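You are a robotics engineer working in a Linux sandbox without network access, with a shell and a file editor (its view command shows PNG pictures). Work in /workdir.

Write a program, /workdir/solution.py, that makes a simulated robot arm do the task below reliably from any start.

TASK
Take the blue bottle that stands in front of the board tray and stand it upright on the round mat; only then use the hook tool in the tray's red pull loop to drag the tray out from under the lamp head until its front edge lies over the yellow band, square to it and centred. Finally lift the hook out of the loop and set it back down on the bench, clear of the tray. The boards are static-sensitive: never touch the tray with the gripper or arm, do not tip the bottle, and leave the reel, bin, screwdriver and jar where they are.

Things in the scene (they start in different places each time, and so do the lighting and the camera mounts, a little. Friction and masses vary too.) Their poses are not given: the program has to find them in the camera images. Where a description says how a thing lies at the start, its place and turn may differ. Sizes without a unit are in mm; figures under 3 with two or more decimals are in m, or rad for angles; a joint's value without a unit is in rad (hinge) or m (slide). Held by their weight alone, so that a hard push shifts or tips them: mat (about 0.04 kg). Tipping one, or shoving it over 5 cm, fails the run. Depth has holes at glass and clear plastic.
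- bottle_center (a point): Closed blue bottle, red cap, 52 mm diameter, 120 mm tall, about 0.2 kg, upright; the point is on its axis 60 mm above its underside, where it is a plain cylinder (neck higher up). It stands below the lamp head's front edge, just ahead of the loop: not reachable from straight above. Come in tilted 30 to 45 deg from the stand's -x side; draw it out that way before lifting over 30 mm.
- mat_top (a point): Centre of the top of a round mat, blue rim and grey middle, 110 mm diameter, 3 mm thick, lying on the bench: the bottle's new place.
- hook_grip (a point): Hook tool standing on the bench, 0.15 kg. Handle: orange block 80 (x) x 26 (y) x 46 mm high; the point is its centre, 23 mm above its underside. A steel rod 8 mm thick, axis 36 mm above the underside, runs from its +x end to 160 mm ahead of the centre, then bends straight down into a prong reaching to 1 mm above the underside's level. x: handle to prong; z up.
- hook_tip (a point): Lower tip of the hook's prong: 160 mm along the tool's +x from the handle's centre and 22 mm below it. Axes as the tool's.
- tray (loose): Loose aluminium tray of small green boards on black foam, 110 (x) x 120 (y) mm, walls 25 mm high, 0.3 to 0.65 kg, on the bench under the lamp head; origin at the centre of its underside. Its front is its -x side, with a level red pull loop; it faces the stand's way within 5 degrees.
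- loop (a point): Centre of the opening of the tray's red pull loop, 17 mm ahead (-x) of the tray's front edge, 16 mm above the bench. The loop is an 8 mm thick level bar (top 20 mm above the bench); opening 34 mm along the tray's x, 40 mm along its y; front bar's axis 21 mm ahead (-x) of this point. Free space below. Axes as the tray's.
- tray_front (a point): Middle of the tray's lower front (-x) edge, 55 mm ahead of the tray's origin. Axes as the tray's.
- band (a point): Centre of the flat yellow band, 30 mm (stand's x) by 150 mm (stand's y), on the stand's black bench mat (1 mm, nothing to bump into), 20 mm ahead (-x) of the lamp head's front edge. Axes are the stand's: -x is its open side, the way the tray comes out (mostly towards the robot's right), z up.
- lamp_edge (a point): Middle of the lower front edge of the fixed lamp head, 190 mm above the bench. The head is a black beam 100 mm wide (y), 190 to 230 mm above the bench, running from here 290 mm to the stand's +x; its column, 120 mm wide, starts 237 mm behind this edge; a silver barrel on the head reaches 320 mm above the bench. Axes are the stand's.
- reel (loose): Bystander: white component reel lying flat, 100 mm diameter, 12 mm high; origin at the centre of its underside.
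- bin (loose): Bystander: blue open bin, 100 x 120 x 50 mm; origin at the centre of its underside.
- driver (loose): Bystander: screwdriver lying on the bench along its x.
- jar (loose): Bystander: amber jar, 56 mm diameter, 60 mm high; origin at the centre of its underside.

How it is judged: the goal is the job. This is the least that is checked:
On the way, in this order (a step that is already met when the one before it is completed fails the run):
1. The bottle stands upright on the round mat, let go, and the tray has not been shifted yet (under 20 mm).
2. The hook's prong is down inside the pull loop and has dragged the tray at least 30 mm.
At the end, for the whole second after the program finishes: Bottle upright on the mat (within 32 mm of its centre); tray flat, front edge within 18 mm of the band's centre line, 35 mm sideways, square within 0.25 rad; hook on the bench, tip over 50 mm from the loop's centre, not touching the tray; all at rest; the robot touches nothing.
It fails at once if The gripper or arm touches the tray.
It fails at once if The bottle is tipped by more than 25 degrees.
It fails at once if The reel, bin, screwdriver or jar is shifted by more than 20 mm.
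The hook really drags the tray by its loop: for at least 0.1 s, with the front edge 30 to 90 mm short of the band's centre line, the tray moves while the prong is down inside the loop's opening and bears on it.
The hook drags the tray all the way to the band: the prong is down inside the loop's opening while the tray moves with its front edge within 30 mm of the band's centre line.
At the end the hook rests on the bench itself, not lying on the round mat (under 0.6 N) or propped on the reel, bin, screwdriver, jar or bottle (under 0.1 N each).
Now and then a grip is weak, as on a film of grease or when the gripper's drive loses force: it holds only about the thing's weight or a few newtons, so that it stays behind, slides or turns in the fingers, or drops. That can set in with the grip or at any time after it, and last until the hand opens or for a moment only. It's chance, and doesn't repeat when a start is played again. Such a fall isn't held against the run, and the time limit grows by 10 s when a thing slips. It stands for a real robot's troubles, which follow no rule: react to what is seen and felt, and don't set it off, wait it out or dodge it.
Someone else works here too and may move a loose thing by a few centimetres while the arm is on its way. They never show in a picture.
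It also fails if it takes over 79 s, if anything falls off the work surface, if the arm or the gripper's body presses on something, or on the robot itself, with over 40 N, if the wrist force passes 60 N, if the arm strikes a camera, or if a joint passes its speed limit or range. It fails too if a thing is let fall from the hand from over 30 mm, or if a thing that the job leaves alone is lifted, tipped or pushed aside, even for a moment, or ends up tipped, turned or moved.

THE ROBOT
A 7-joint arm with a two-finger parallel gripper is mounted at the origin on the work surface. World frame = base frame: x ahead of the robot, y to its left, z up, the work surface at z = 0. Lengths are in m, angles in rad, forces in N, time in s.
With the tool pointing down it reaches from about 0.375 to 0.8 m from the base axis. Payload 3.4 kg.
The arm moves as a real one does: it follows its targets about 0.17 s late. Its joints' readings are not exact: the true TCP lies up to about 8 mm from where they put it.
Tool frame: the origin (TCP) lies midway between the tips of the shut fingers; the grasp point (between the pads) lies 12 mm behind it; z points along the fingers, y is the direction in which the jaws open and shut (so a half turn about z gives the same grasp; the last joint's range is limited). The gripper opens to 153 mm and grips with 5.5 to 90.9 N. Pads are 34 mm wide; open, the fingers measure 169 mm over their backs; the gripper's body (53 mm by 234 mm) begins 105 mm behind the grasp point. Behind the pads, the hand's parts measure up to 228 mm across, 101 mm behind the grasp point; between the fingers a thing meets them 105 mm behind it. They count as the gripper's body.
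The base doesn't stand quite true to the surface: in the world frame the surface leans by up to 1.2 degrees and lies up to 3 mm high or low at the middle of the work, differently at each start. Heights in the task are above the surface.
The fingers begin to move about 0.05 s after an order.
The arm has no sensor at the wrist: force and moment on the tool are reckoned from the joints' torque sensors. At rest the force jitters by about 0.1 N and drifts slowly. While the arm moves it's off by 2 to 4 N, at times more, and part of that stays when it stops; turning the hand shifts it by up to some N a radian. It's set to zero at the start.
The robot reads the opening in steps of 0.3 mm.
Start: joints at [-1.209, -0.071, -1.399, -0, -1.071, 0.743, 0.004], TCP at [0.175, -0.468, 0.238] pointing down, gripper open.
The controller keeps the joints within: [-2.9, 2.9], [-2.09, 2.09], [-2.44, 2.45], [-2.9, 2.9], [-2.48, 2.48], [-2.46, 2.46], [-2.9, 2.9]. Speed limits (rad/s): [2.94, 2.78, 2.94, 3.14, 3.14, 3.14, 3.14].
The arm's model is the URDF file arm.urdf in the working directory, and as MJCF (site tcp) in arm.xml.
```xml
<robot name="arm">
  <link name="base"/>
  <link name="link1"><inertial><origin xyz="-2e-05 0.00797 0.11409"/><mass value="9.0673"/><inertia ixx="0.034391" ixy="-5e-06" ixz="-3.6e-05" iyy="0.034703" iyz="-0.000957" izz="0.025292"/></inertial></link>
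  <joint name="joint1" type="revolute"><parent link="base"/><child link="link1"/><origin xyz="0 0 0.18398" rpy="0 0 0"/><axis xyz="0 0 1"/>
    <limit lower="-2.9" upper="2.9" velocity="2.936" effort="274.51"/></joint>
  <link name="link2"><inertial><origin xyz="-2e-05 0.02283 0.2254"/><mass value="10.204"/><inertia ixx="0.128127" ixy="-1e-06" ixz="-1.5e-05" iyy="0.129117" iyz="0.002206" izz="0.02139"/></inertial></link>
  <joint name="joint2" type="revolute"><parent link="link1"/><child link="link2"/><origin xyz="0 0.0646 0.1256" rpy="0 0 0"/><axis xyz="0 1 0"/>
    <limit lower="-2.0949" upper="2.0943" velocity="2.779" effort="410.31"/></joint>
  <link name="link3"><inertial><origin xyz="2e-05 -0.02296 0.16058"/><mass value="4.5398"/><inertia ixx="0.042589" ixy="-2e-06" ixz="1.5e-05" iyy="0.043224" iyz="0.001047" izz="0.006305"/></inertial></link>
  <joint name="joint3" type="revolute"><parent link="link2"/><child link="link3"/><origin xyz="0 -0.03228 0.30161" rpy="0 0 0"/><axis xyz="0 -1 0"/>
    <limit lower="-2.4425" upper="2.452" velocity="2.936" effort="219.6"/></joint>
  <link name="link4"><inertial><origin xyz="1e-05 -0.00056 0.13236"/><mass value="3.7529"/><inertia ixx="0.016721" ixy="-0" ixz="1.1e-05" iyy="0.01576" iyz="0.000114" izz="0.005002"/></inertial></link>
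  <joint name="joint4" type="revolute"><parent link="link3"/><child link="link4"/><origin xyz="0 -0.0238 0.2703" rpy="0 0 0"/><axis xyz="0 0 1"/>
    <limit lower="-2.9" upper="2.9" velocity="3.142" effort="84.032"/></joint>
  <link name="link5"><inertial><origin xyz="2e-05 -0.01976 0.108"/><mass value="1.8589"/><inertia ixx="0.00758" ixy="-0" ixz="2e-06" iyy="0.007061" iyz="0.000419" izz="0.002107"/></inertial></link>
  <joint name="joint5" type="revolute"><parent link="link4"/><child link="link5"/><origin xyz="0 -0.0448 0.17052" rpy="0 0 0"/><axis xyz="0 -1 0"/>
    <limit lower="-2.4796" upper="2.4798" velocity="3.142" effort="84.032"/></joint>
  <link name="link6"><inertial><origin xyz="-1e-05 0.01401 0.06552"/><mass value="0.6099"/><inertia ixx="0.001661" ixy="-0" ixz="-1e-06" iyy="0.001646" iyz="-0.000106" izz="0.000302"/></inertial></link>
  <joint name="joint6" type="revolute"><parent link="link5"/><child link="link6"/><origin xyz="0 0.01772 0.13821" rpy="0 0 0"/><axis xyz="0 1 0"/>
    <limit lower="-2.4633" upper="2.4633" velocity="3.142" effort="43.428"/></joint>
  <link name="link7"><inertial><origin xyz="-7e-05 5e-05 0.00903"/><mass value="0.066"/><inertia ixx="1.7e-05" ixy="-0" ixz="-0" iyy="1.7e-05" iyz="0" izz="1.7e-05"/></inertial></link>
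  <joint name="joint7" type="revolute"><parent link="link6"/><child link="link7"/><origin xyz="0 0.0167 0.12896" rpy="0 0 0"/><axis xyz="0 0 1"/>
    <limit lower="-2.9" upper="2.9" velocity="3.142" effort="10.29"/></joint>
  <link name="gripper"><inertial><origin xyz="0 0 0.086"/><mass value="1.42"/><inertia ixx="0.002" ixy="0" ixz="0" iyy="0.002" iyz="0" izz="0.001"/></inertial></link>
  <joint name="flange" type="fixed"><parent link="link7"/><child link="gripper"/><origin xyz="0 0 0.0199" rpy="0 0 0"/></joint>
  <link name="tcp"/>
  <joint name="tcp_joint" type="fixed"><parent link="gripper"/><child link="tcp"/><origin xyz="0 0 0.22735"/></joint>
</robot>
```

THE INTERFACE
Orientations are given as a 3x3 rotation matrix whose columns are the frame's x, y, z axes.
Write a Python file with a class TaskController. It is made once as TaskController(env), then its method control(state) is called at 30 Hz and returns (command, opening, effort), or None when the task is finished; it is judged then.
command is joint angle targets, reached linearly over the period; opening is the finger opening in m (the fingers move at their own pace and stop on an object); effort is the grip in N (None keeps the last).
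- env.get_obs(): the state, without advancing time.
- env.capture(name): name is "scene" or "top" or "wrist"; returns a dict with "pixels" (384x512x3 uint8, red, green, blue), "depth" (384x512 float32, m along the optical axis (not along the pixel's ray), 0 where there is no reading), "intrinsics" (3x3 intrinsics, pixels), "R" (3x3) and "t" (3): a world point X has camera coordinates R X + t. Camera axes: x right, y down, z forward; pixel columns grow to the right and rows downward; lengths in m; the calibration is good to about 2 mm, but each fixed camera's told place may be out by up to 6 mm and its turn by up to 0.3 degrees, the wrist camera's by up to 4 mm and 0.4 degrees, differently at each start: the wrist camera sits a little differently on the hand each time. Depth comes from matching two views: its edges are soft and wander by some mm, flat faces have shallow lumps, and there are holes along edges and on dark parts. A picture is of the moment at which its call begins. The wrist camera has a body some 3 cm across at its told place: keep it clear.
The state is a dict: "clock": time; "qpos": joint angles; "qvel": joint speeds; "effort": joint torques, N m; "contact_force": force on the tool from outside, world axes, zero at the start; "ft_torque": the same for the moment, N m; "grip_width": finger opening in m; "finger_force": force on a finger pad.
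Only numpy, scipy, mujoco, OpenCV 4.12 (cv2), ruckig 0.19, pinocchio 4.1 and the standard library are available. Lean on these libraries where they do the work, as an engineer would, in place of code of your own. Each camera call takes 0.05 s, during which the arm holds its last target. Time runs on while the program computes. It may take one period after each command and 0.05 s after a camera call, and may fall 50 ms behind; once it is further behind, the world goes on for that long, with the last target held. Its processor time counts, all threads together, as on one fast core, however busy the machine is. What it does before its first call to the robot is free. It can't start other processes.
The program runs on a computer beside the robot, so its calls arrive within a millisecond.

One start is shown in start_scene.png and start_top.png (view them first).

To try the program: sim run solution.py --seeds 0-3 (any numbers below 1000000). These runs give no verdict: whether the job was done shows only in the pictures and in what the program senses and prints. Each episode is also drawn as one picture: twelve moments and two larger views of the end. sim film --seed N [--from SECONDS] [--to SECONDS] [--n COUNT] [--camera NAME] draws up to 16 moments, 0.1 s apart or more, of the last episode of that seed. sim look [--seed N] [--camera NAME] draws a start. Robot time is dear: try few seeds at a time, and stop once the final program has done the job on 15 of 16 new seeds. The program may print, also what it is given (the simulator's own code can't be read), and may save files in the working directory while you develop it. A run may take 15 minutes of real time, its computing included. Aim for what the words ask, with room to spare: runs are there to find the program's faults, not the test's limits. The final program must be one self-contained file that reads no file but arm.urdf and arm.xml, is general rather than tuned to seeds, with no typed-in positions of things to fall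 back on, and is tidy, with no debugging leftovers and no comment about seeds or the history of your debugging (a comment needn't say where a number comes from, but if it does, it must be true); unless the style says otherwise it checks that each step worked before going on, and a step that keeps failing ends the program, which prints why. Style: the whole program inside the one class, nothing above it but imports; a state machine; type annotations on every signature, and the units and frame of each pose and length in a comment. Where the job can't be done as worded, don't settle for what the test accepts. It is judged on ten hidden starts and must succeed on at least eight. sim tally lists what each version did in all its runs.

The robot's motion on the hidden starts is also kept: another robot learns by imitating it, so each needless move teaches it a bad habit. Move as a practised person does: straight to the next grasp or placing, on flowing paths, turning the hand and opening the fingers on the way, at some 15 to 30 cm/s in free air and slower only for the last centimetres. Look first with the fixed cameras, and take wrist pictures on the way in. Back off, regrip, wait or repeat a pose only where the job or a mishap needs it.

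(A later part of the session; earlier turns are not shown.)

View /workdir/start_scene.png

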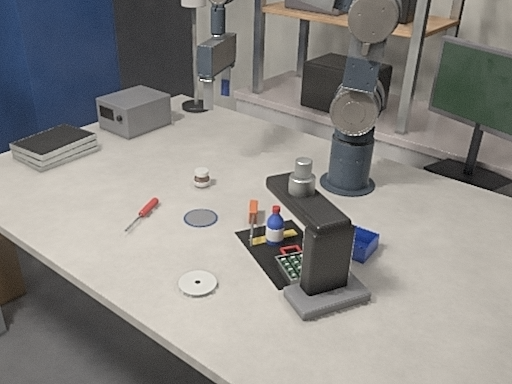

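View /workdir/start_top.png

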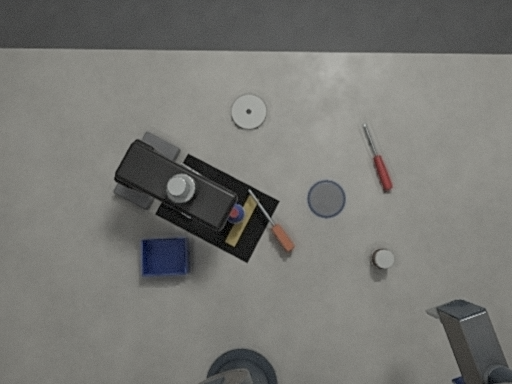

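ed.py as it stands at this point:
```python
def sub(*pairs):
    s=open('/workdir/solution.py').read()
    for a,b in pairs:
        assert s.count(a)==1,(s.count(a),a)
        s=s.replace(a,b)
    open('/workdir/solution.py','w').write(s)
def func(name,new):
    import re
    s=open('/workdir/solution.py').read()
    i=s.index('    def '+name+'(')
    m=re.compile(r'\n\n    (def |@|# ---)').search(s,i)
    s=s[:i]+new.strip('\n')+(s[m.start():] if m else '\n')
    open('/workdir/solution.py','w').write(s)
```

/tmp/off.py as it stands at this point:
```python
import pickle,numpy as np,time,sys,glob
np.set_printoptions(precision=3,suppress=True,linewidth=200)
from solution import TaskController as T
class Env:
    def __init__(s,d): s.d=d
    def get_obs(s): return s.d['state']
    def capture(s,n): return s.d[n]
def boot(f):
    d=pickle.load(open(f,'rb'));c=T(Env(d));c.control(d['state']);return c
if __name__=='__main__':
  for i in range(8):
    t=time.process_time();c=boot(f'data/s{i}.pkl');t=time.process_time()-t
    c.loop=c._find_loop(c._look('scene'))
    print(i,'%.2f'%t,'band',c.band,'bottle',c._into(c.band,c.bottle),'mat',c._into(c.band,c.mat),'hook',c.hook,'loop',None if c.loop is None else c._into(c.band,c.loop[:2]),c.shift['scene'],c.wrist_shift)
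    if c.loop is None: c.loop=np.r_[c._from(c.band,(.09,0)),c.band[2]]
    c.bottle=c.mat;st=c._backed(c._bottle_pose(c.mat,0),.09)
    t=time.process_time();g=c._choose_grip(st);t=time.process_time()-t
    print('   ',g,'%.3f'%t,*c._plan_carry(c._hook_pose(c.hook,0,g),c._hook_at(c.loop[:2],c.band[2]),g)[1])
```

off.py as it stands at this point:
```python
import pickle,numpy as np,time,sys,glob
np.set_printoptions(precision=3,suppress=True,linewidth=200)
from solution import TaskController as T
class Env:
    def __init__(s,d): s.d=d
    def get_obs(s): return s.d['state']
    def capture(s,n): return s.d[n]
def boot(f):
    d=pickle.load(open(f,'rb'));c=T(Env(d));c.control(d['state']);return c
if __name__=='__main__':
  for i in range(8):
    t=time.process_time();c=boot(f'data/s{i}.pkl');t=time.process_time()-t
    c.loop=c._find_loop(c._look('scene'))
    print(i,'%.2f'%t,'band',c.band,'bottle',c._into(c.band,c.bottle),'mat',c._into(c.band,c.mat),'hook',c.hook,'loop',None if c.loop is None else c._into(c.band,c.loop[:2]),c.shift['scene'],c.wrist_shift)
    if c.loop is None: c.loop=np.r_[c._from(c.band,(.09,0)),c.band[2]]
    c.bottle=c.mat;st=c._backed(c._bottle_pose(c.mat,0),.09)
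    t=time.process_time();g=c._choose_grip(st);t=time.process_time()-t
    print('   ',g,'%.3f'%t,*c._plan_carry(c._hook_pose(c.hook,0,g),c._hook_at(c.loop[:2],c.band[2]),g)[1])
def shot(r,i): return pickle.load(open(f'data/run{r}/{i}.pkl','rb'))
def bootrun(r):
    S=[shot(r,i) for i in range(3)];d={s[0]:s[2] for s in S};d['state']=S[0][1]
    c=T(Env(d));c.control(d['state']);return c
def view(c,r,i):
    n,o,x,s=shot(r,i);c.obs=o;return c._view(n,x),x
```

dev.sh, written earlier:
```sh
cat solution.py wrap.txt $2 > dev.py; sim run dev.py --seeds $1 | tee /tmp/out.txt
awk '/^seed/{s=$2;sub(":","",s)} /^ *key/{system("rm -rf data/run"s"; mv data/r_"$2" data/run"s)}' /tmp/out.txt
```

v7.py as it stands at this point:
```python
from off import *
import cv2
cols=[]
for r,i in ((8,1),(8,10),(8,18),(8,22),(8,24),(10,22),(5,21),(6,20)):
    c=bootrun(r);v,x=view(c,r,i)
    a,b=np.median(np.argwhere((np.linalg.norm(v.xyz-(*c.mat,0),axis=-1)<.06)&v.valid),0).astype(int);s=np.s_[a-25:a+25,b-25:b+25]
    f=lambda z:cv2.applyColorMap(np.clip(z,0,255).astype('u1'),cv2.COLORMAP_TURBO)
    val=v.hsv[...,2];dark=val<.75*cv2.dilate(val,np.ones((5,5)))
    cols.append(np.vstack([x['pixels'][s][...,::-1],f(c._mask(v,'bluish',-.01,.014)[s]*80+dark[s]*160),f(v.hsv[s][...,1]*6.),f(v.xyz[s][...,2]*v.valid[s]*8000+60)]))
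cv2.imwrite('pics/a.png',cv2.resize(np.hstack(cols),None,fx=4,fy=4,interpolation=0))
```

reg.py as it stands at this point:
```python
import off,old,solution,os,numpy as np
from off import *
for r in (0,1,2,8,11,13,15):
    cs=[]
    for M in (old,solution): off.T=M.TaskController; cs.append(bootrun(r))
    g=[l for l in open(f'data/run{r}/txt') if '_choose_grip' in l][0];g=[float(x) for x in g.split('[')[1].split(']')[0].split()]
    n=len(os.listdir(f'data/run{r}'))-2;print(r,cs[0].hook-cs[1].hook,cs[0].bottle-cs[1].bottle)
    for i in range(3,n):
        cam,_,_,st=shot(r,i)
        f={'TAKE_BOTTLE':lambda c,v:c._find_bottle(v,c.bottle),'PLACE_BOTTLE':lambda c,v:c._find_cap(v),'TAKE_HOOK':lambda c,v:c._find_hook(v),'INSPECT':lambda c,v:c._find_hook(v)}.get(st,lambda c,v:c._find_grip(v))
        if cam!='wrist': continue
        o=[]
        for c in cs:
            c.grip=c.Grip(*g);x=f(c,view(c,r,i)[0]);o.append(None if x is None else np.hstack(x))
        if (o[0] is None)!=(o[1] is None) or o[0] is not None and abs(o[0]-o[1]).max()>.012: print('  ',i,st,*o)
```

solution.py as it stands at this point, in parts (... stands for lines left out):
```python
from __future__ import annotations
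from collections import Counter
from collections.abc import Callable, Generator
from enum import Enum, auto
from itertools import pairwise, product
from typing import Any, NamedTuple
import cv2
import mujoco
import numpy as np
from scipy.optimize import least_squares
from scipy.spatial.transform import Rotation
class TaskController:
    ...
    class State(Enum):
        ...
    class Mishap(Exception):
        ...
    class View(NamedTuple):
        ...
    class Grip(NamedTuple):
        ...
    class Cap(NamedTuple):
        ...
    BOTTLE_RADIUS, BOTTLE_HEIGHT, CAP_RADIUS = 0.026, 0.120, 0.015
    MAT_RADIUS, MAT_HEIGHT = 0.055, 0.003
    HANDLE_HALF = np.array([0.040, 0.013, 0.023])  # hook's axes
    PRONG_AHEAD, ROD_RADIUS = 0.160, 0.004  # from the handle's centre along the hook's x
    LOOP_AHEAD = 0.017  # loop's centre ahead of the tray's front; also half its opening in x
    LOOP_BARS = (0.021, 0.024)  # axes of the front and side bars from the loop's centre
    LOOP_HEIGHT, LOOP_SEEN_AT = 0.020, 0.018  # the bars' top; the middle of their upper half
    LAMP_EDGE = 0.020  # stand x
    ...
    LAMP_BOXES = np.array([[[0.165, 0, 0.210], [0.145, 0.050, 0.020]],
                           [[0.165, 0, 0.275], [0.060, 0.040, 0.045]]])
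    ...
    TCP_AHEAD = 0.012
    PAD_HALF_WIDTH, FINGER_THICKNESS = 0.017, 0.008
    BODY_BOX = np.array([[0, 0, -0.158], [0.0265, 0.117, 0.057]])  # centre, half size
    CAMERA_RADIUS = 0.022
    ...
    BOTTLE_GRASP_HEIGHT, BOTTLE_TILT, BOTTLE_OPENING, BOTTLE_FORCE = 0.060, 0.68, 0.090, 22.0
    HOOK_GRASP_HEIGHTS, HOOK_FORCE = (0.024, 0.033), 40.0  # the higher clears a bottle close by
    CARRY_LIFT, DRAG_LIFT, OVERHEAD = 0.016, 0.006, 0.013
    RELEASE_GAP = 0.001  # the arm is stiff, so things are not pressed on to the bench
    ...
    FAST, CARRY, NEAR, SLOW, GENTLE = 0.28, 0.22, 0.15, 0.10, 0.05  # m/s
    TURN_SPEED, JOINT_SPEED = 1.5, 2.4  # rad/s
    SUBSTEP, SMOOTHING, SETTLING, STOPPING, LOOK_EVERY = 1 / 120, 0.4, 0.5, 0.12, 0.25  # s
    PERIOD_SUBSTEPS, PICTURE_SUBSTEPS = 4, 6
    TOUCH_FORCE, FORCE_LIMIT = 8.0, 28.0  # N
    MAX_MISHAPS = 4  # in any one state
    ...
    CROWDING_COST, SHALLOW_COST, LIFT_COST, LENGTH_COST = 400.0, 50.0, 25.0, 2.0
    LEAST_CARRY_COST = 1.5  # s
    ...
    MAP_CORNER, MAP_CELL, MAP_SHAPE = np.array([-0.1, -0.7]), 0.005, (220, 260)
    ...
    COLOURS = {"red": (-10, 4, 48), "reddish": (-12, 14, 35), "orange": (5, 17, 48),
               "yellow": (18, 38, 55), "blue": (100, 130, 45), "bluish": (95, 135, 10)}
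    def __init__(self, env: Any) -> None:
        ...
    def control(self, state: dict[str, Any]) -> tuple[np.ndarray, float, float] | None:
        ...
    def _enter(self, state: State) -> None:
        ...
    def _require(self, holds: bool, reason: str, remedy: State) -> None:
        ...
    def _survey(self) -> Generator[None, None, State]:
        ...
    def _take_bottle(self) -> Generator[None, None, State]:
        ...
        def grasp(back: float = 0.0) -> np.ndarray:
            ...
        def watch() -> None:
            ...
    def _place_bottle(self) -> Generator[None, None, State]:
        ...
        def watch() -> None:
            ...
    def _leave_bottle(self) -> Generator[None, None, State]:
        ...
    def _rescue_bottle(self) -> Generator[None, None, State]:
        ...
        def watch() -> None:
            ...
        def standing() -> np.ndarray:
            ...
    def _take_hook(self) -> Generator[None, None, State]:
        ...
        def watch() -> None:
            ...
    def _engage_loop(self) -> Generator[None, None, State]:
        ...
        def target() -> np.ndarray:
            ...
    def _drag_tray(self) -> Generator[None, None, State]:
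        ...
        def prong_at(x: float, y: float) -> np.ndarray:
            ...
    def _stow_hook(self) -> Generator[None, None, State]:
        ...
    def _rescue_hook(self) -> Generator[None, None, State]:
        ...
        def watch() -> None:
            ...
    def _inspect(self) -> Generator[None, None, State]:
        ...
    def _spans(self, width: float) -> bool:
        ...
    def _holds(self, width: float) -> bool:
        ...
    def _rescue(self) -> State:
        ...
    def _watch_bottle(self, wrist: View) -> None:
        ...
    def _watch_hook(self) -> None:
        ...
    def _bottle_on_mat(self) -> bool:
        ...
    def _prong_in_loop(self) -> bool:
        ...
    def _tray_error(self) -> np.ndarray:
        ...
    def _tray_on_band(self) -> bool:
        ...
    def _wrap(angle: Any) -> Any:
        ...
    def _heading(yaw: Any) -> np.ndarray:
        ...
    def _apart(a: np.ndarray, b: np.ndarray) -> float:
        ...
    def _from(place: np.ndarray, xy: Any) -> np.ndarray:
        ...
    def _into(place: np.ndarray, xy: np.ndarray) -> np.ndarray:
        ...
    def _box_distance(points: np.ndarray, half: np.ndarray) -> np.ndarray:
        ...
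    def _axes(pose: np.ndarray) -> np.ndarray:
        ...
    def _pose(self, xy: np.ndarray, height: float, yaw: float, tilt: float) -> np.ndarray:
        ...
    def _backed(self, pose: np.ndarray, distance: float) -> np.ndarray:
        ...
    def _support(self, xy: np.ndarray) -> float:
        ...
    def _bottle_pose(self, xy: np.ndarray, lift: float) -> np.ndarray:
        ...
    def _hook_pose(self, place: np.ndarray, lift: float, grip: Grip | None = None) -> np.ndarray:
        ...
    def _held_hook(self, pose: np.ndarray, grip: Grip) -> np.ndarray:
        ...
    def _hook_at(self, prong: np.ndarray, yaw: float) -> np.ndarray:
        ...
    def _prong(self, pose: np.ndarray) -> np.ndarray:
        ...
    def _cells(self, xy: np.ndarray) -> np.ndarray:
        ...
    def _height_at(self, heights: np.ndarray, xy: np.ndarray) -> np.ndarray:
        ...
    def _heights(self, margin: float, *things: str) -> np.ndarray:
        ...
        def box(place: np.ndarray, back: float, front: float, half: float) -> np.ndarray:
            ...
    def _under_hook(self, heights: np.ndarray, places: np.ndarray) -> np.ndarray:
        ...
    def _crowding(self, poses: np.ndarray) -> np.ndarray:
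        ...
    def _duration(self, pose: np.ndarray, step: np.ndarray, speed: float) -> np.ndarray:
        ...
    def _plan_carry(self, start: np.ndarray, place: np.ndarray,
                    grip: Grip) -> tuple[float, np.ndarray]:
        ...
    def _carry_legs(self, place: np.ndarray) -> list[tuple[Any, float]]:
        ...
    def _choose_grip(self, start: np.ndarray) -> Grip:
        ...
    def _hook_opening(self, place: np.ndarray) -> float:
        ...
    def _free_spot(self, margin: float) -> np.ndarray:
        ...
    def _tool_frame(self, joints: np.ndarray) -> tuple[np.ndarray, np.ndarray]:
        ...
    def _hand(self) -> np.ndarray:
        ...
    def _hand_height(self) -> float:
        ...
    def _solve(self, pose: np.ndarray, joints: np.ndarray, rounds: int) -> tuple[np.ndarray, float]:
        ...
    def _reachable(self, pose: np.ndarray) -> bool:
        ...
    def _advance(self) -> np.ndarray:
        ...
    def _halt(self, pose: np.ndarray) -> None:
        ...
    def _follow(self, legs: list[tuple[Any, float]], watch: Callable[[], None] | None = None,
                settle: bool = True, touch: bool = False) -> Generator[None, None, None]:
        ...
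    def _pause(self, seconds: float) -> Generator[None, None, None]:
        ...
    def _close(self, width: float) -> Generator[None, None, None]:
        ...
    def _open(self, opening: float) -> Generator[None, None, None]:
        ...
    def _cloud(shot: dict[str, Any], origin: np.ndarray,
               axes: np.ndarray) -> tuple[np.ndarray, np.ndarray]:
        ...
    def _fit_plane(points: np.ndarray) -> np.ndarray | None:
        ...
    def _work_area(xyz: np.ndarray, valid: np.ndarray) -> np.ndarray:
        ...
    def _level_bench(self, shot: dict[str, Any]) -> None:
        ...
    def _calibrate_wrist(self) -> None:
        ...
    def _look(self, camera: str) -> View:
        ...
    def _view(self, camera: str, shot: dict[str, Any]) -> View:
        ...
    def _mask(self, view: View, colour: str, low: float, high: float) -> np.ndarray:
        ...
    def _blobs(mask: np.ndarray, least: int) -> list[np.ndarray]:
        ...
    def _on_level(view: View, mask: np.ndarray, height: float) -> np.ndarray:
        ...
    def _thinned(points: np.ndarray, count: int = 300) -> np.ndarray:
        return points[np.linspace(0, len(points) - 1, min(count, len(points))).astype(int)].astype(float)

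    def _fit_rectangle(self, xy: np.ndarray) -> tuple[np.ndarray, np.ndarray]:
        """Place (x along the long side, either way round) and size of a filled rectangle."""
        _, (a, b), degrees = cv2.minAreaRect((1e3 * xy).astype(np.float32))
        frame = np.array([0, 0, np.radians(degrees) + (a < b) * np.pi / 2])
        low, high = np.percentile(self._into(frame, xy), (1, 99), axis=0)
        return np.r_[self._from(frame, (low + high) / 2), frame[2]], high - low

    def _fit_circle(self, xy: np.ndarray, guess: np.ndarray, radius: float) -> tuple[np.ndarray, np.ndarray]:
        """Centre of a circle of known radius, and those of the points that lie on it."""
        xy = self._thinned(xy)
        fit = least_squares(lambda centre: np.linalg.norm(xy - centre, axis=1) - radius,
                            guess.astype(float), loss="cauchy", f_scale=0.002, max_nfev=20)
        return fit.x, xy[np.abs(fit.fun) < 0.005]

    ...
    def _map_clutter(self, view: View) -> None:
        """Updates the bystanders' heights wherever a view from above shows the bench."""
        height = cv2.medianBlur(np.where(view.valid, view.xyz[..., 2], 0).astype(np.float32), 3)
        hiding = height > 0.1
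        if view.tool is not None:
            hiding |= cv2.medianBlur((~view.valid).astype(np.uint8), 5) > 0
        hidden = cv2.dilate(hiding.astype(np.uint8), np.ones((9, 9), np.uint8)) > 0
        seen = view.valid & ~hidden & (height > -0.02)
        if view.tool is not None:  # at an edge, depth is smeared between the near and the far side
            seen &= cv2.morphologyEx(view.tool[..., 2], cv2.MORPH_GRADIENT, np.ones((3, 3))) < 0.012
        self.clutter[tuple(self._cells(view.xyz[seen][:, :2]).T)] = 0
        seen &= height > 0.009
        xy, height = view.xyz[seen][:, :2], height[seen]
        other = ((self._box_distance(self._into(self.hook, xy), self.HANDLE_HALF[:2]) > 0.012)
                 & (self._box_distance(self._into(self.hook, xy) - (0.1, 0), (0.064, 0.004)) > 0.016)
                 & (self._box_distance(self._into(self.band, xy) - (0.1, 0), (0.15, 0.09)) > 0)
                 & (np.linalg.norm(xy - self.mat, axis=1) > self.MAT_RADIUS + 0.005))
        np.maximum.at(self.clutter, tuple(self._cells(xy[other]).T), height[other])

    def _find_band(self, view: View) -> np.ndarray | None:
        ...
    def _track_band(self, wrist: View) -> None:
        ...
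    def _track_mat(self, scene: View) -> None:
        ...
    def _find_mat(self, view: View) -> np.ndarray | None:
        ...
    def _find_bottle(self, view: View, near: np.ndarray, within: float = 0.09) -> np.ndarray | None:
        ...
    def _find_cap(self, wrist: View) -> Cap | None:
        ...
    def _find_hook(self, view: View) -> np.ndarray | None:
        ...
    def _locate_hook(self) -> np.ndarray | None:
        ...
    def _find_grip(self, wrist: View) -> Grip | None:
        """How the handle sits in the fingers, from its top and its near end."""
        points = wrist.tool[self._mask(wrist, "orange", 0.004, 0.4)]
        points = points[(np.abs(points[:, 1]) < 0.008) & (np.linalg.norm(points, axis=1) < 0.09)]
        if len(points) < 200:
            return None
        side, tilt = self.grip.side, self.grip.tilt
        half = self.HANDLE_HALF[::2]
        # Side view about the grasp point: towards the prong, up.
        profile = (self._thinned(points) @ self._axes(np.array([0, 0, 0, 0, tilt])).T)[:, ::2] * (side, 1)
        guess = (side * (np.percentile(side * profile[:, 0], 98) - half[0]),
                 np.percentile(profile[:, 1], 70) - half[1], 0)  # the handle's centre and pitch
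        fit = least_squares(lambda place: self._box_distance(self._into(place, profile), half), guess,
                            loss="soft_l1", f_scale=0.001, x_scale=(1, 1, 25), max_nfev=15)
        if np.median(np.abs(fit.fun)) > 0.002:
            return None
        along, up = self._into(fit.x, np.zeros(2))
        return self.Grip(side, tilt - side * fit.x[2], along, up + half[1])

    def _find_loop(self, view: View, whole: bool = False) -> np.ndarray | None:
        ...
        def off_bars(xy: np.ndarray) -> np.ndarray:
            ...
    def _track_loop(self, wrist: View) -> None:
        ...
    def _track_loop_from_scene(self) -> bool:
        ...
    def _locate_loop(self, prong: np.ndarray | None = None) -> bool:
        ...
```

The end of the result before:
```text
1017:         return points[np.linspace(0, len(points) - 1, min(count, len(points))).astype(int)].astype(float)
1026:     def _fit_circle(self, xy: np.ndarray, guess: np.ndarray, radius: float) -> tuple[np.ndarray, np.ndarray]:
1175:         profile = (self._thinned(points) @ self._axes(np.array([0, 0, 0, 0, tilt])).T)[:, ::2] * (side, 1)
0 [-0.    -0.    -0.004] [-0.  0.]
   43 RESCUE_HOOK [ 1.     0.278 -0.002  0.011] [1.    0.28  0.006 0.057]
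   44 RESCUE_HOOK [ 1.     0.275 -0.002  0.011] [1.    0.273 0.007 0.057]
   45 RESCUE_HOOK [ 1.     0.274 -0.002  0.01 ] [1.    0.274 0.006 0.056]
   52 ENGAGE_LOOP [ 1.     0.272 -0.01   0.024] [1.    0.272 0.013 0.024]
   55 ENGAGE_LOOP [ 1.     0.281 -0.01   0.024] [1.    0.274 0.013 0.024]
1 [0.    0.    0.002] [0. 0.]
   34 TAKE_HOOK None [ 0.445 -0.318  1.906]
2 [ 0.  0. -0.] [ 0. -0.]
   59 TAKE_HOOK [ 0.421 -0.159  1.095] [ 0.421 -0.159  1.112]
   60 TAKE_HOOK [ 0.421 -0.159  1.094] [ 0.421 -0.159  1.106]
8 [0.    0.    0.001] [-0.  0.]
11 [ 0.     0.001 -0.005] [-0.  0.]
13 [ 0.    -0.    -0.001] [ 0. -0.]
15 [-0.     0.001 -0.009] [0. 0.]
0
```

```bash
cd /workdir; cat > e12.py <<'E'
from ed import *
sub(('''        return points[np.linspace(0, len(points) - 1, min(count, len(points))).astype(int)].astype(float)
''','''        kept = np.linspace(0, len(points) - 1, min(count, len(points))).astype(int)
        return points[kept].astype(float)
'''),('guess: np.ndarray, radius: float) ->','guess: np.ndarray,\n                    radius: float) ->'),
('''        profile = (self._thinned(points) @ self._axes(np.array([0, 0, 0, 0, tilt])).T)[:, ::2] * (side, 1)
''','''        upright = self._axes(np.array([0, 0, 0, 0, tilt]))
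        profile = (self._thinned(points) @ upright.T)[:, ::2] * (side, 1)
'''))
E
python3 e12.py; sim run solution.py --seeds 100-105
```

```text
seed 100: ran (18.17 s)
  peaks (forces smoothed over 0.04 s; joint_speed as a share of its limit): {'wrist_N': 5.85, 'joint_speed': 0.73}
  printed:
    Done: bottle 4 mm from the mat's centre, tray front (2, -1) mm and -0.01 rad from the band, prong 76 mm from the loop.
seed 101: ran (18.43 s)
  peaks (forces smoothed over 0.04 s; joint_speed as a share of its limit): {'wrist_N': 5.64, 'joint_speed': 0.58}
  printed:
    Done: bottle 7 mm from the mat's centre, tray front (-0, 2) mm and 0.04 rad from the band, prong 88 mm from the loop.
seed 102: ran (17.18 s)
  peaks (forces smoothed over 0.04 s; joint_speed as a share of its limit): {'wrist_N': 4.43, 'joint_speed': 0.47}; upsets: ['mat was moved 26 mm at 5.0 s']
  printed:
    Done: bottle 5 mm from the mat's centre, tray front (3, -1) mm and 0.00 rad from the band, prong 76 mm from the loop.
seed 103: ran (18.53 s)
  peaks (forces smoothed over 0.04 s; joint_speed as a share of its limit): {'wrist_N': 8.48, 'joint_speed': 0.67}; upsets: ['mat was moved 18 mm at 2.2 s']
  printed:
    Done: bottle 1 mm from the mat's centre, tray front (1, -3) mm and -0.01 rad from the band, prong 75 mm from the loop.
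seed 104: ran (17.7 s)
  peaks (forces smoothed over 0.04 s; joint_speed as a share of its limit): {'wrist_N': 5.43, 'joint_speed': 0.32}
  printed:
    Done: bottle 4 mm from the mat's centre, tray front (1, 1) mm and 0.02 rad from the band, prong 75 mm from the loop.
seed 105: ran (19.78 s, 0.08 s of it while the program computed)
  peaks (forces smoothed over 0.04 s; joint_speed as a share of its limit): {'wrist_N': 2.91, 'joint_speed': 0.52}; upsets: ['mat was moved 29 mm at 5.3 s']
  printed:
    Done: bottle 10 mm from the mat's centre, tray front (-2, -2) mm and 0.01 rad from the band, prong 86 mm from the loop.
seed 100 drawn, picture: /workdir/pics/film_34_100.png
seed 101 drawn, picture: /workdir/pics/film_34_101.png
seed 102 drawn, picture: /workdir/pics/film_34_102.png
seed 103 drawn, picture: /workdir/pics/film_34_103.png
seed 104 drawn, picture: /workdir/pics/film_34_104.png
seed 105 drawn, picture: /workdir/pics/film_34_105.png
6 run
```

```bash
cd /workdir; cat > ends.py <<'E'
import cv2,glob,sys,numpy as np
I=[]
for s in range(int(sys.argv[1]),int(sys.argv[2])+1):
    im=cv2.imread(sorted(glob.glob(f'pics/film_*_{s}.png'))[-1])[750:1050,680:1100];im=cv2.resize(im,None,fx=1.5,fy=1.5);cv2.putText(im,str(s),(5,440),0,.8,(0,0,255),2);I.append(im)
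while len(I)%3:I.append(I[0]*0)
cv2.imwrite('pics/a.png',np.vstack([np.hstack(I[i:i+3]) for i in range(0,len(I),3)]))
E
python3 ends.py 100 105
```

View /workdir/pics/a.png

View /workdir/pics/film_34_105.png

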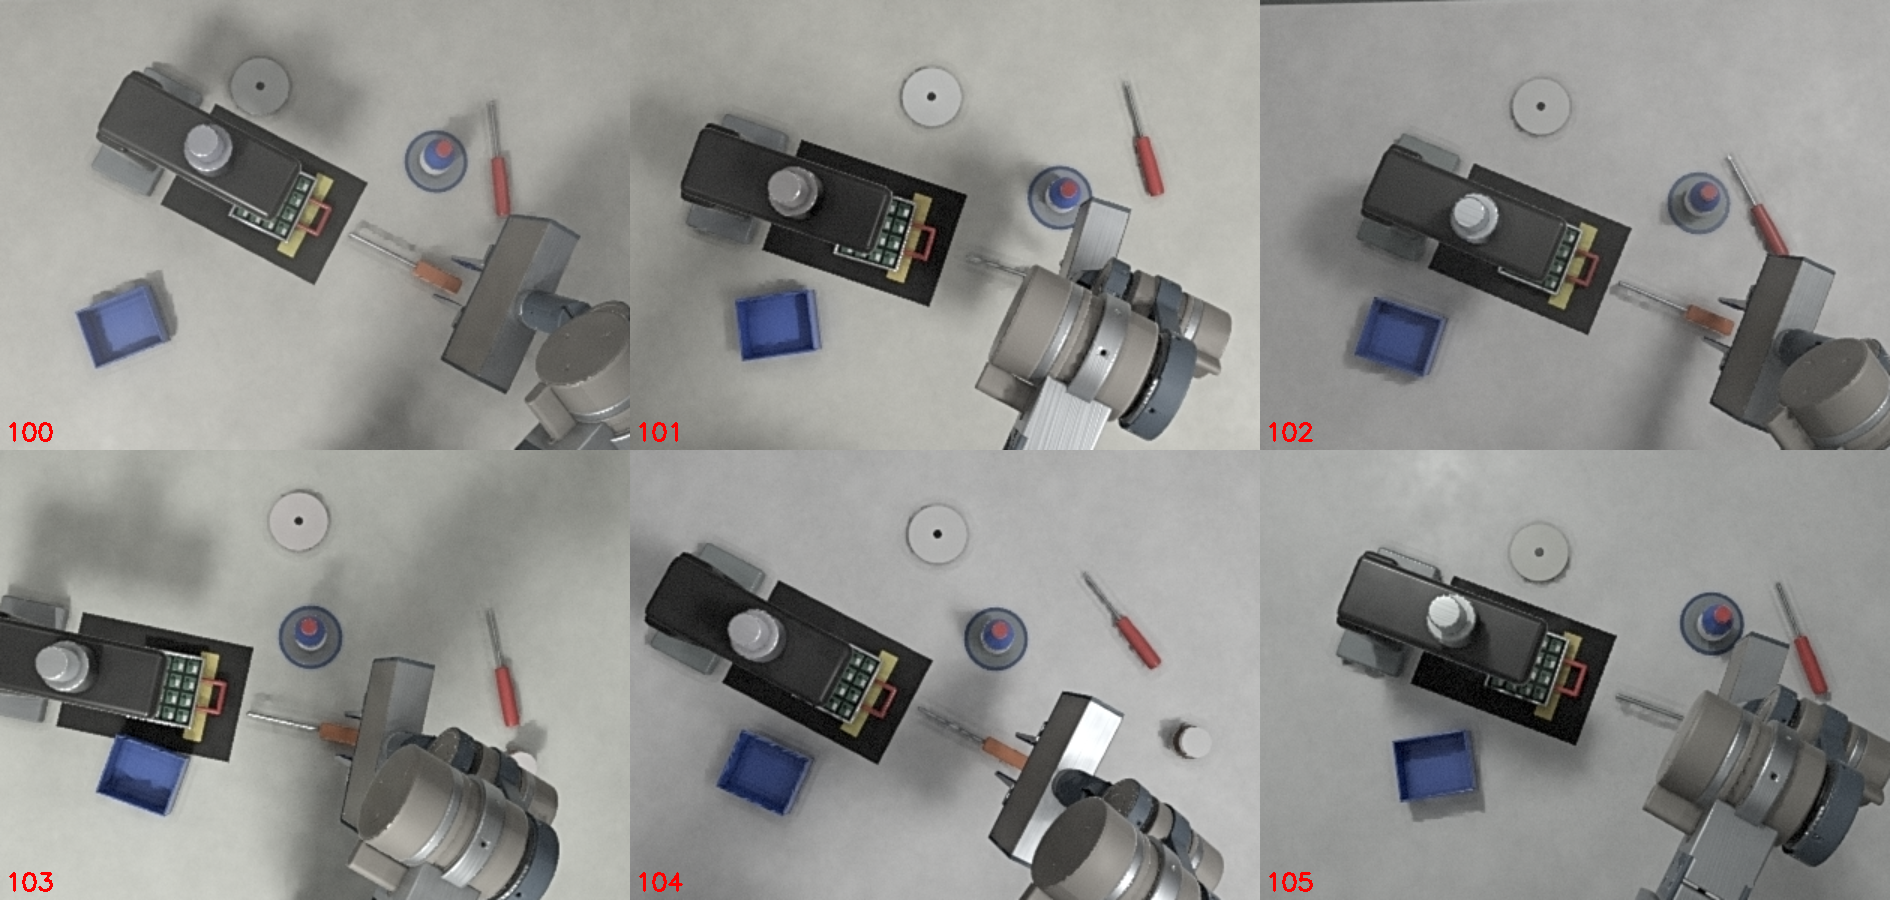

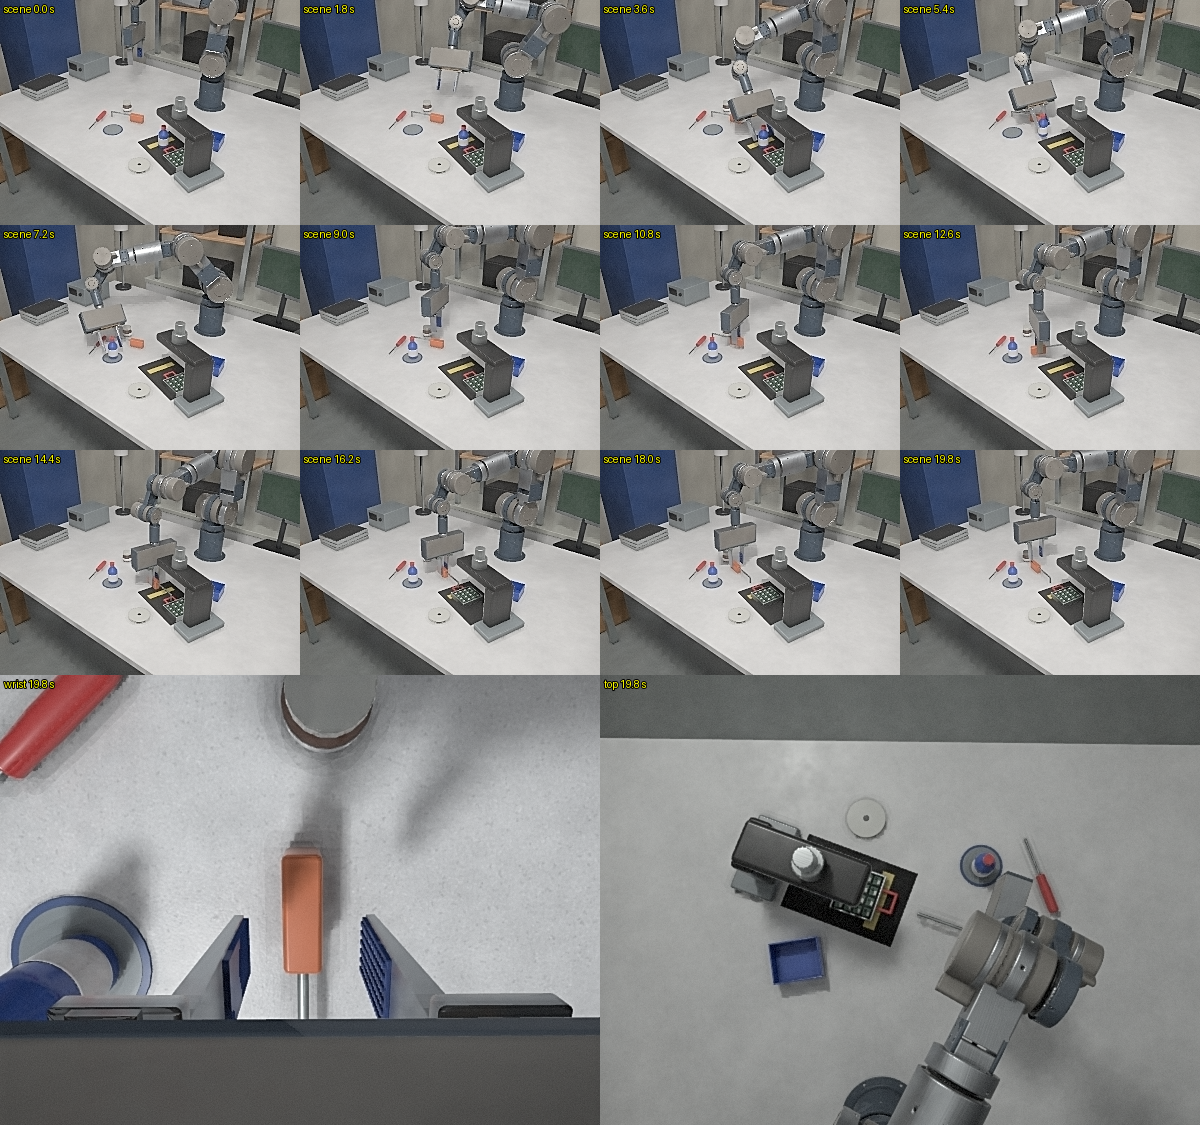

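```bash
cd /workdir; p=$(sim film --seed 103 --from 0 --to 18 --n 4 --camera top | awk '{print $2}'); cp $p pics/b.png; sim run solution.py --seeds 106-110 | grep -v drawn
```

View /workdir/pics/b.png

```text
seed 106: ran (23.82 s, 0.35 s of it while the program computed)
  peaks (forces smoothed over 0.04 s; joint_speed as a share of its limit): {'wrist_N': 4.01, 'joint_speed': 0.53}
  printed:
    11.7 s, ENGAGE_LOOP: the grip gave way -> RESCUE_HOOK
    Done: bottle 6 mm from the mat's centre, tray front (-1, -1) mm and -0.01 rad from the band, prong 73 mm from the loop.
seed 107: ran (19.65 s)
  peaks (forces smoothed over 0.04 s; joint_speed as a share of its limit): {'wrist_N': 7.08, 'joint_speed': 0.69}
  printed:
    Done: bottle 7 mm from the mat's centre, tray front (3, -5) mm and 0.06 rad from the band, prong 80 mm from the loop.
seed 108: ran (19.59 s, 0.06 s of it while the program computed)
  peaks (forces smoothed over 0.04 s; joint_speed as a share of its limit): {'wrist_N': 3.33, 'joint_speed': 0.68}; upsets: ['mat was moved 27 mm at 5.3 s']
  printed:
    Done: bottle 5 mm from the mat's centre, tray front (2, -2) mm and 0.04 rad from the band, prong 74 mm from the loop.
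seed 109: ran (18.63 s)
  peaks (forces smoothed over 0.04 s; joint_speed as a share of its limit): {'wrist_N': 6.51, 'joint_speed': 0.58}
  printed:
    9.4 s, TAKE_HOOK: the hook moved -> TAKE_HOOK
    10.0 s, TAKE_HOOK: the hook moved -> TAKE_HOOK
    Done: bottle 6 mm from the mat's centre, tray front (-2, -2) mm and 0.01 rad from the band, prong 86 mm from the loop.
seed 110: ran (18.42 s)
  peaks (forces smoothed over 0.04 s; joint_speed as a share of its limit): {'wrist_N': 3.74, 'joint_speed': 0.53}
  printed:
    Done: bottle 5 mm from the mat's centre, tray front (1, 2) mm and 0.04 rad from the band, prong 75 mm from the loop.
5 run
```

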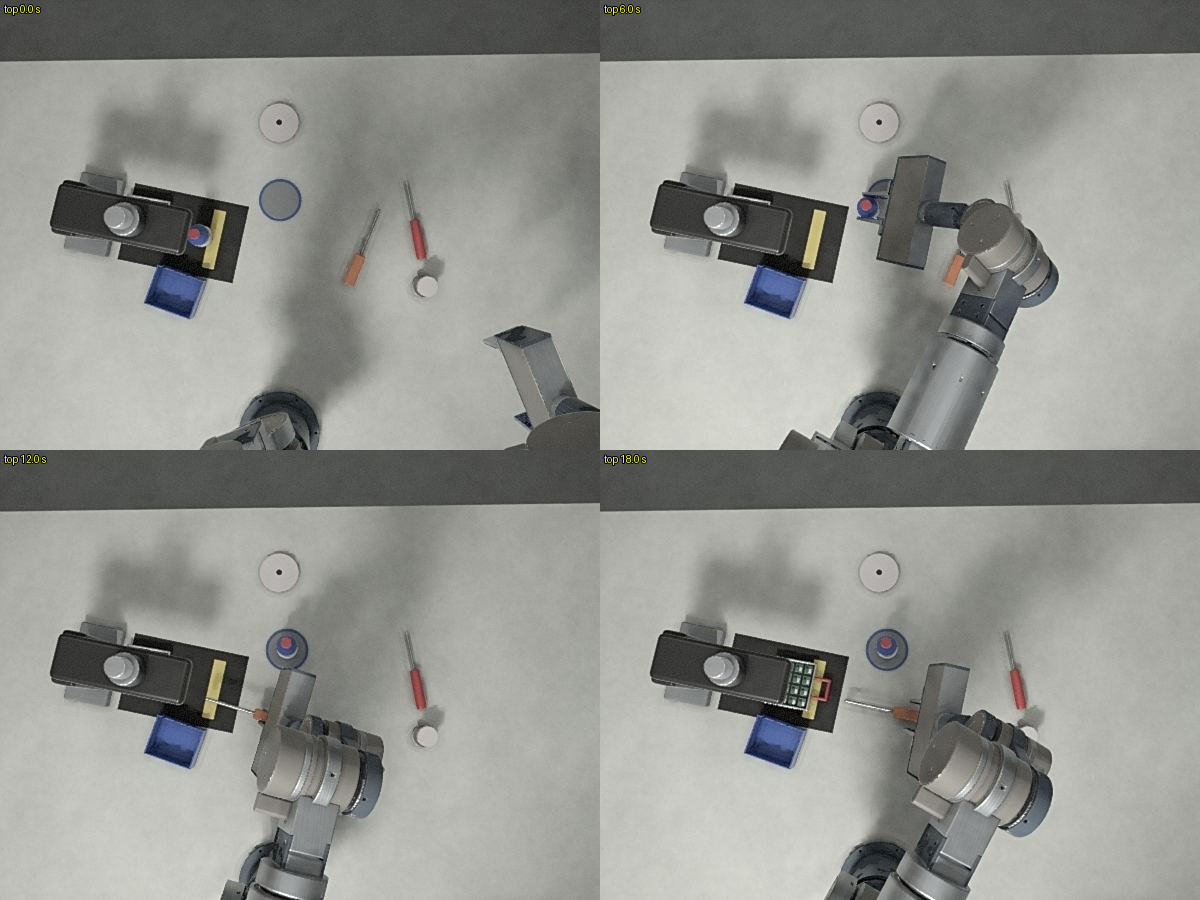

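```bash
cd /workdir; p=$(sim film --seed 109 --from 8.4 --to 11.15 --n 12 --camera wrist | awk '{print $2}'); cp $p pics/b.png; sed -n '/def _find_hook/,/return None/p' solution.py
```

View /workdir/pics/b.png

```text
    def _find_hook(self, view: View) -> np.ndarray | None:
        """Place of the standing hook, if the whole top of its handle is in view."""
        for blob in self._blobs(self._mask(view, "orange", 0.036, 0.065), 60):
            hook, size = self._fit_rectangle(view.xyz[blob][:, :2])
            if np.any(np.abs(size - (0.078, 0.025)) > (0.005 if view.tool is not None else 0.011)):
                continue
            level = view.valid & (view.xyz[..., 2] > 0.024) & (view.xyz[..., 2] < 0.06)
            xy = self._into(hook, view.xyz[level][:, :2])  # handle's axes
            rods = [xy[(np.abs(way * xy[:, 0] - 0.108) < 0.056) & (np.abs(xy[:, 1]) < 0.018)]
                    for way in (1, -1)]
            lengths = [0.008 * len(np.unique(rod[:, 0] // 0.008)) for rod in rods]
            rod = rods[int(np.argmax(lengths))]
            if max(lengths) > 0.085:
                hook[2] += np.arctan(np.median(rod[:, 1] / rod[:, 0])) + np.pi * np.argmax(lengths)
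                return hook
            if self.hook is not None:
                hook[2] += np.pi * (np.cos(hook[2] - self.hook[2]) < 0)
                return hook
        return None
```

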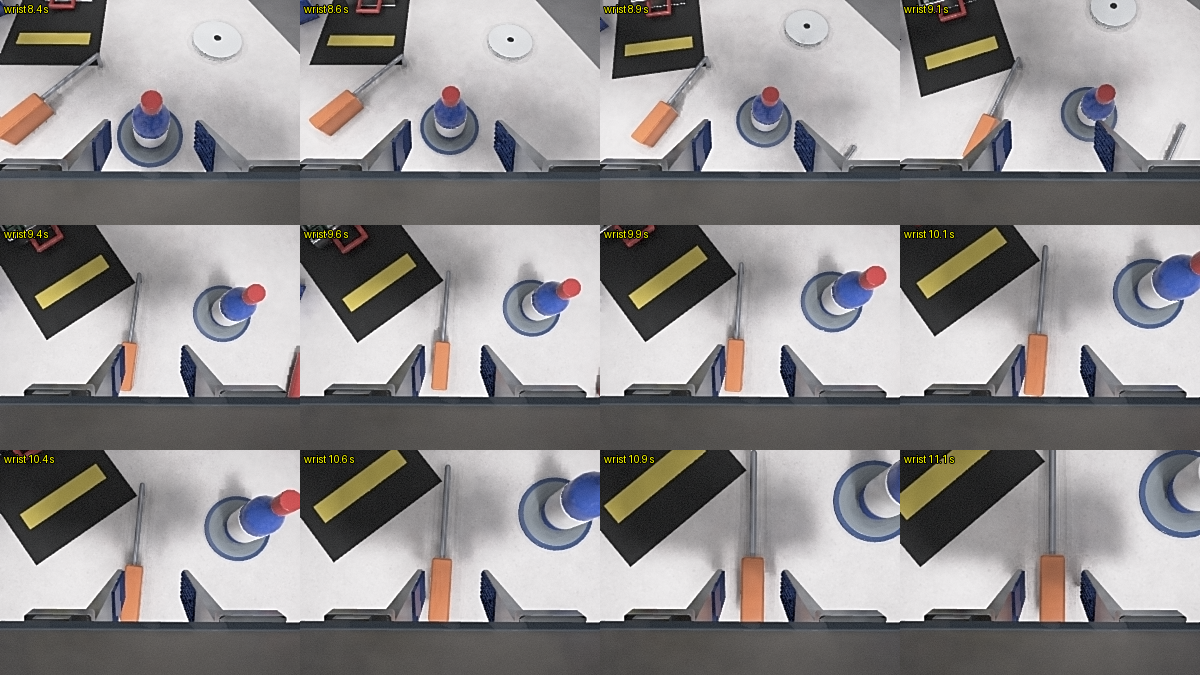

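```bash
cd /workdir; bash dev.sh 109; grep "_hook\|===" data/run109/txt | cut -c1-110
```

```text
seed 109: ran (18.42 s)
  peaks (forces smoothed over 0.04 s; joint_speed as a share of its limit): {'wrist_N': 5.85, 'joint_speed': 0.58}
  printed:
    9.4 s, TAKE_HOOK: the hook moved -> TAKE_HOOK
    Done: bottle 5 mm from the mat's centre, tray front (-2, -1) mm and -0.02 rad from the band, prong 86 mm from the loop.
    key 0.08396
seed 109 drawn, picture: /workdir/pics/film_40_109.png
1 run
0.00 === SURVEY [ 0.175  -0.4679  0.2498 -1.213  -0.0015]
0.05 #1 scene _find_hook [ 0.4201 -0.0759  0.4393] floor [0. 0.] 0.0000
0.18 === TAKE_BOTTLE [ 0.1763 -0.4735  0.2394 -1.2131 -0.025 ]
2.02 #3 wrist _find_hook [ 0.4174 -0.0672  0.4462] floor [-0.0074  0.0041] -0.0031
2.30 #4 wrist _find_hook None floor [-0.0054  0.0051] -0.0029
2.58 #5 wrist _find_hook None floor [-0.0049  0.0043] -0.0023
2.87 #6 wrist _find_hook None floor [-0.006   0.0026] -0.0016
3.15 #7 wrist _find_hook None floor [-0.0071  0.003 ] -0.0015
3.43 #8 wrist _find_hook None floor [-0.0084  0.0016] -0.0012
3.72 #9 wrist _find_hook None floor [-0.0091  0.0011] -0.0010
3.90 #10 scene _find_hook None floor [-0.0091  0.0011] -0.0010
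4.22 === PLACE_BOTTLE [0.4927 0.1414 0.0587 1.1691 0.6799]
7.45 === LEAVE_BOTTLE [ 0.5942 -0.1618  0.0613  1.1699  0.6798]
7.58 #25 top _find_hook [ 0.4178 -0.0689  0.4411] floor [-0.0047  0.0053] -0.0035
7.75 === TAKE_HOOK [ 0.5946 -0.1622  0.0611  1.17    0.6798]
9.08 #27 wrist _find_hook [ 0.4187 -0.0676  0.4443] floor [-0.0065  0.0046] -0.0035
9.37 #28 wrist _find_hook [ 0.4248 -0.0764  0.7146] floor [-0.008   0.0022] -0.0029
9.37 === TAKE_HOOK [ 0.4532 -0.1081  0.161   0.6109  0.3544]
10.02 #29 wrist _find_hook [ 0.4185 -0.0688  0.4533] floor [-0.0076  0.0012] -0.0027
10.30 #30 wrist _find_hook [ 0.4192 -0.0678  0.4523] floor [-0.0065  0.0024] -0.0026
10.58 #31 wrist _find_hook None floor [-0.0065  0.0016] -0.0025
10.87 #32 wrist _find_hook None floor [-0.0066  0.0016] -0.0024
11.42 === ENGAGE_LOOP [ 0.4242 -0.0659  0.0222  0.4521  0.2607]
12.80 === DRAG_TRAY [0.4776 0.0585 0.0463 1.1652 0.2606]
14.57 === STOW_HOOK [ 0.4212 -0.0563  0.0284  1.1683  0.262 ]
16.17 === INSPECT [ 0.3922 -0.126   0.024   1.171   0.262 ]
16.97 #52 wrist _find_hook [ 0.3897 -0.1324  1.1748] floor [-0.0071  0.0037] -0.0024
17.07 === DONE [ 0.3847 -0.1429  0.0894  1.1696  0.2622]
```

```bash
cd /workdir; cat > v10.py <<'E'
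from off import *
import cv2
c=bootrun(109);v,x=view(c,109,28);b=c._blobs(c._mask(v,'orange',.036,.065),60)[0]
print(c._fit_rectangle(v.xyz[b][:,:2]))
im=x['pixels'][...,::-1].copy();im[b]=(0,255,0);p=np.full((384,384,3),255,'u1')
for q in c._into(np.array([.4187,-.0676,.445]),v.xyz[b][:,:2]): cv2.circle(p,(int(192-q[1]*3000),int(192-q[0]*3000)),1,0)
cv2.imwrite('pics/a.png',np.hstack([im,p]))
E
python3 v10.py
```

View /workdir/pics/a.png

```text
(array([ 0.425, -0.076,  0.715]), array([0.078, 0.022]))
```

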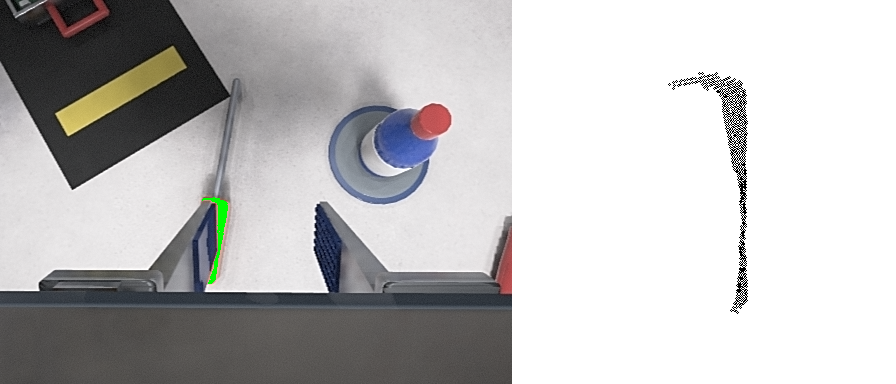

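```bash
cd /workdir; cp solution.py old.py; cat > e13.py <<'E'
from ed import *
sub(('''            hook, size = self._fit_rectangle(view.xyz[blob][:, :2])
''','''            face = view.xyz[blob][:, :2]
            hook, size = self._fit_rectangle(face)
'''),('''                continue
            level =''','''                continue
            filled = np.histogram2d(*self._into(hook, face).T, bins=(6, 3))[0].all()
            if view.tool is not None and not filled:  # a finger hides part of it
                continue
            level ='''),('(0.15, 0.09)) > 0','(0.15, 0.075)) > 0'))
E
python3 e13.py; export OMP_NUM_THREADS=1 OPENBLAS_NUM_THREADS=1; sed -i 's/(0,1,2,8,11,13,15)/list(range(17))+[109]/' reg.py; python3 reg.py | grep -B1 '^  '
```

```text
1 [0. 0. 0.] [0. 0.]
   34 TAKE_HOOK [ 0.445 -0.318  1.906] None
--
6 [0. 0. 0.] [0. 0.]
   24 TAKE_HOOK [ 0.353 -0.309  1.272] None
--
109 [0. 0. 0.] [0. 0.]
   27 TAKE_HOOK [ 0.419 -0.068  0.444] None
   28 TAKE_HOOK [ 0.425 -0.076  0.715] None
```

```bash
cd /workdir; sim run solution.py --seeds 200-205 | grep -v drawn
```

```text
seed 200: ran (1.8 s)
  peaks (forces smoothed over 0.04 s; joint_speed as a share of its limit): {'wrist_N': 0.03, 'joint_speed': 0.0}
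  printed:
    0.0 s, SURVEY: the band is not seen -> SURVEY
    0.0 s, SURVEY: the band is not seen -> SURVEY
    0.0 s, SURVEY: the band is not seen -> SURVEY
    0.0 s, SURVEY: the band is not seen -> SURVEY
    0.0 s, SURVEY: the band is not seen; this step keeps failing -> FAILED
seed 201: ran (19.05 s)
  peaks (forces smoothed over 0.04 s; joint_speed as a share of its limit): {'wrist_N': 4.72, 'joint_speed': 0.53}
  printed:
    Done: bottle 6 mm from the mat's centre, tray front (2, 1) mm and 0.02 rad from the band, prong 77 mm from the loop.
seed 202: ran (20.93 s)
  peaks (forces smoothed over 0.04 s; joint_speed as a share of its limit): {'wrist_N': 5.35, 'joint_speed': 0.44}
  printed:
    11.2 s, ENGAGE_LOOP: the grip gave way -> RESCUE_HOOK
    Done: bottle 5 mm from the mat's centre, tray front (-1, -1) mm and 0.04 rad from the band, prong 86 mm from the loop.
seed 203: ran (18.53 s)
  peaks (forces smoothed over 0.04 s; joint_speed as a share of its limit): {'wrist_N': 6.04, 'joint_speed': 0.62}; upsets: ['mat was moved 23 mm at 5.7 s']
  printed:
    Done: bottle 4 mm from the mat's centre, tray front (2, 1) mm and 0.02 rad from the band, prong 73 mm from the loop.
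seed 204: ran (18.88 s)
  peaks (forces smoothed over 0.04 s; joint_speed as a share of its limit): {'wrist_N': 6.36, 'joint_speed': 0.75}
  printed:
    Done: bottle 5 mm from the mat's centre, tray front (0, -0) mm and 0.01 rad from the band, prong 87 mm from the loop.
seed 205: ran (21.05 s, 0.07 s of it while the program computed)
  peaks (forces smoothed over 0.04 s; joint_speed as a share of its limit): {'wrist_N': 6.44, 'joint_speed': 0.32}; upsets: ['mat was moved 21 mm at 2.5 s']
  printed:
    5.6 s, PLACE_BOTTLE: the bottle slipped -> RESCUE_BOTTLE
    Done: bottle 6 mm from the mat's centre, tray front (-1, 0) mm and -0.02 rad from the band, prong 73 mm from the loop.
6 run
```

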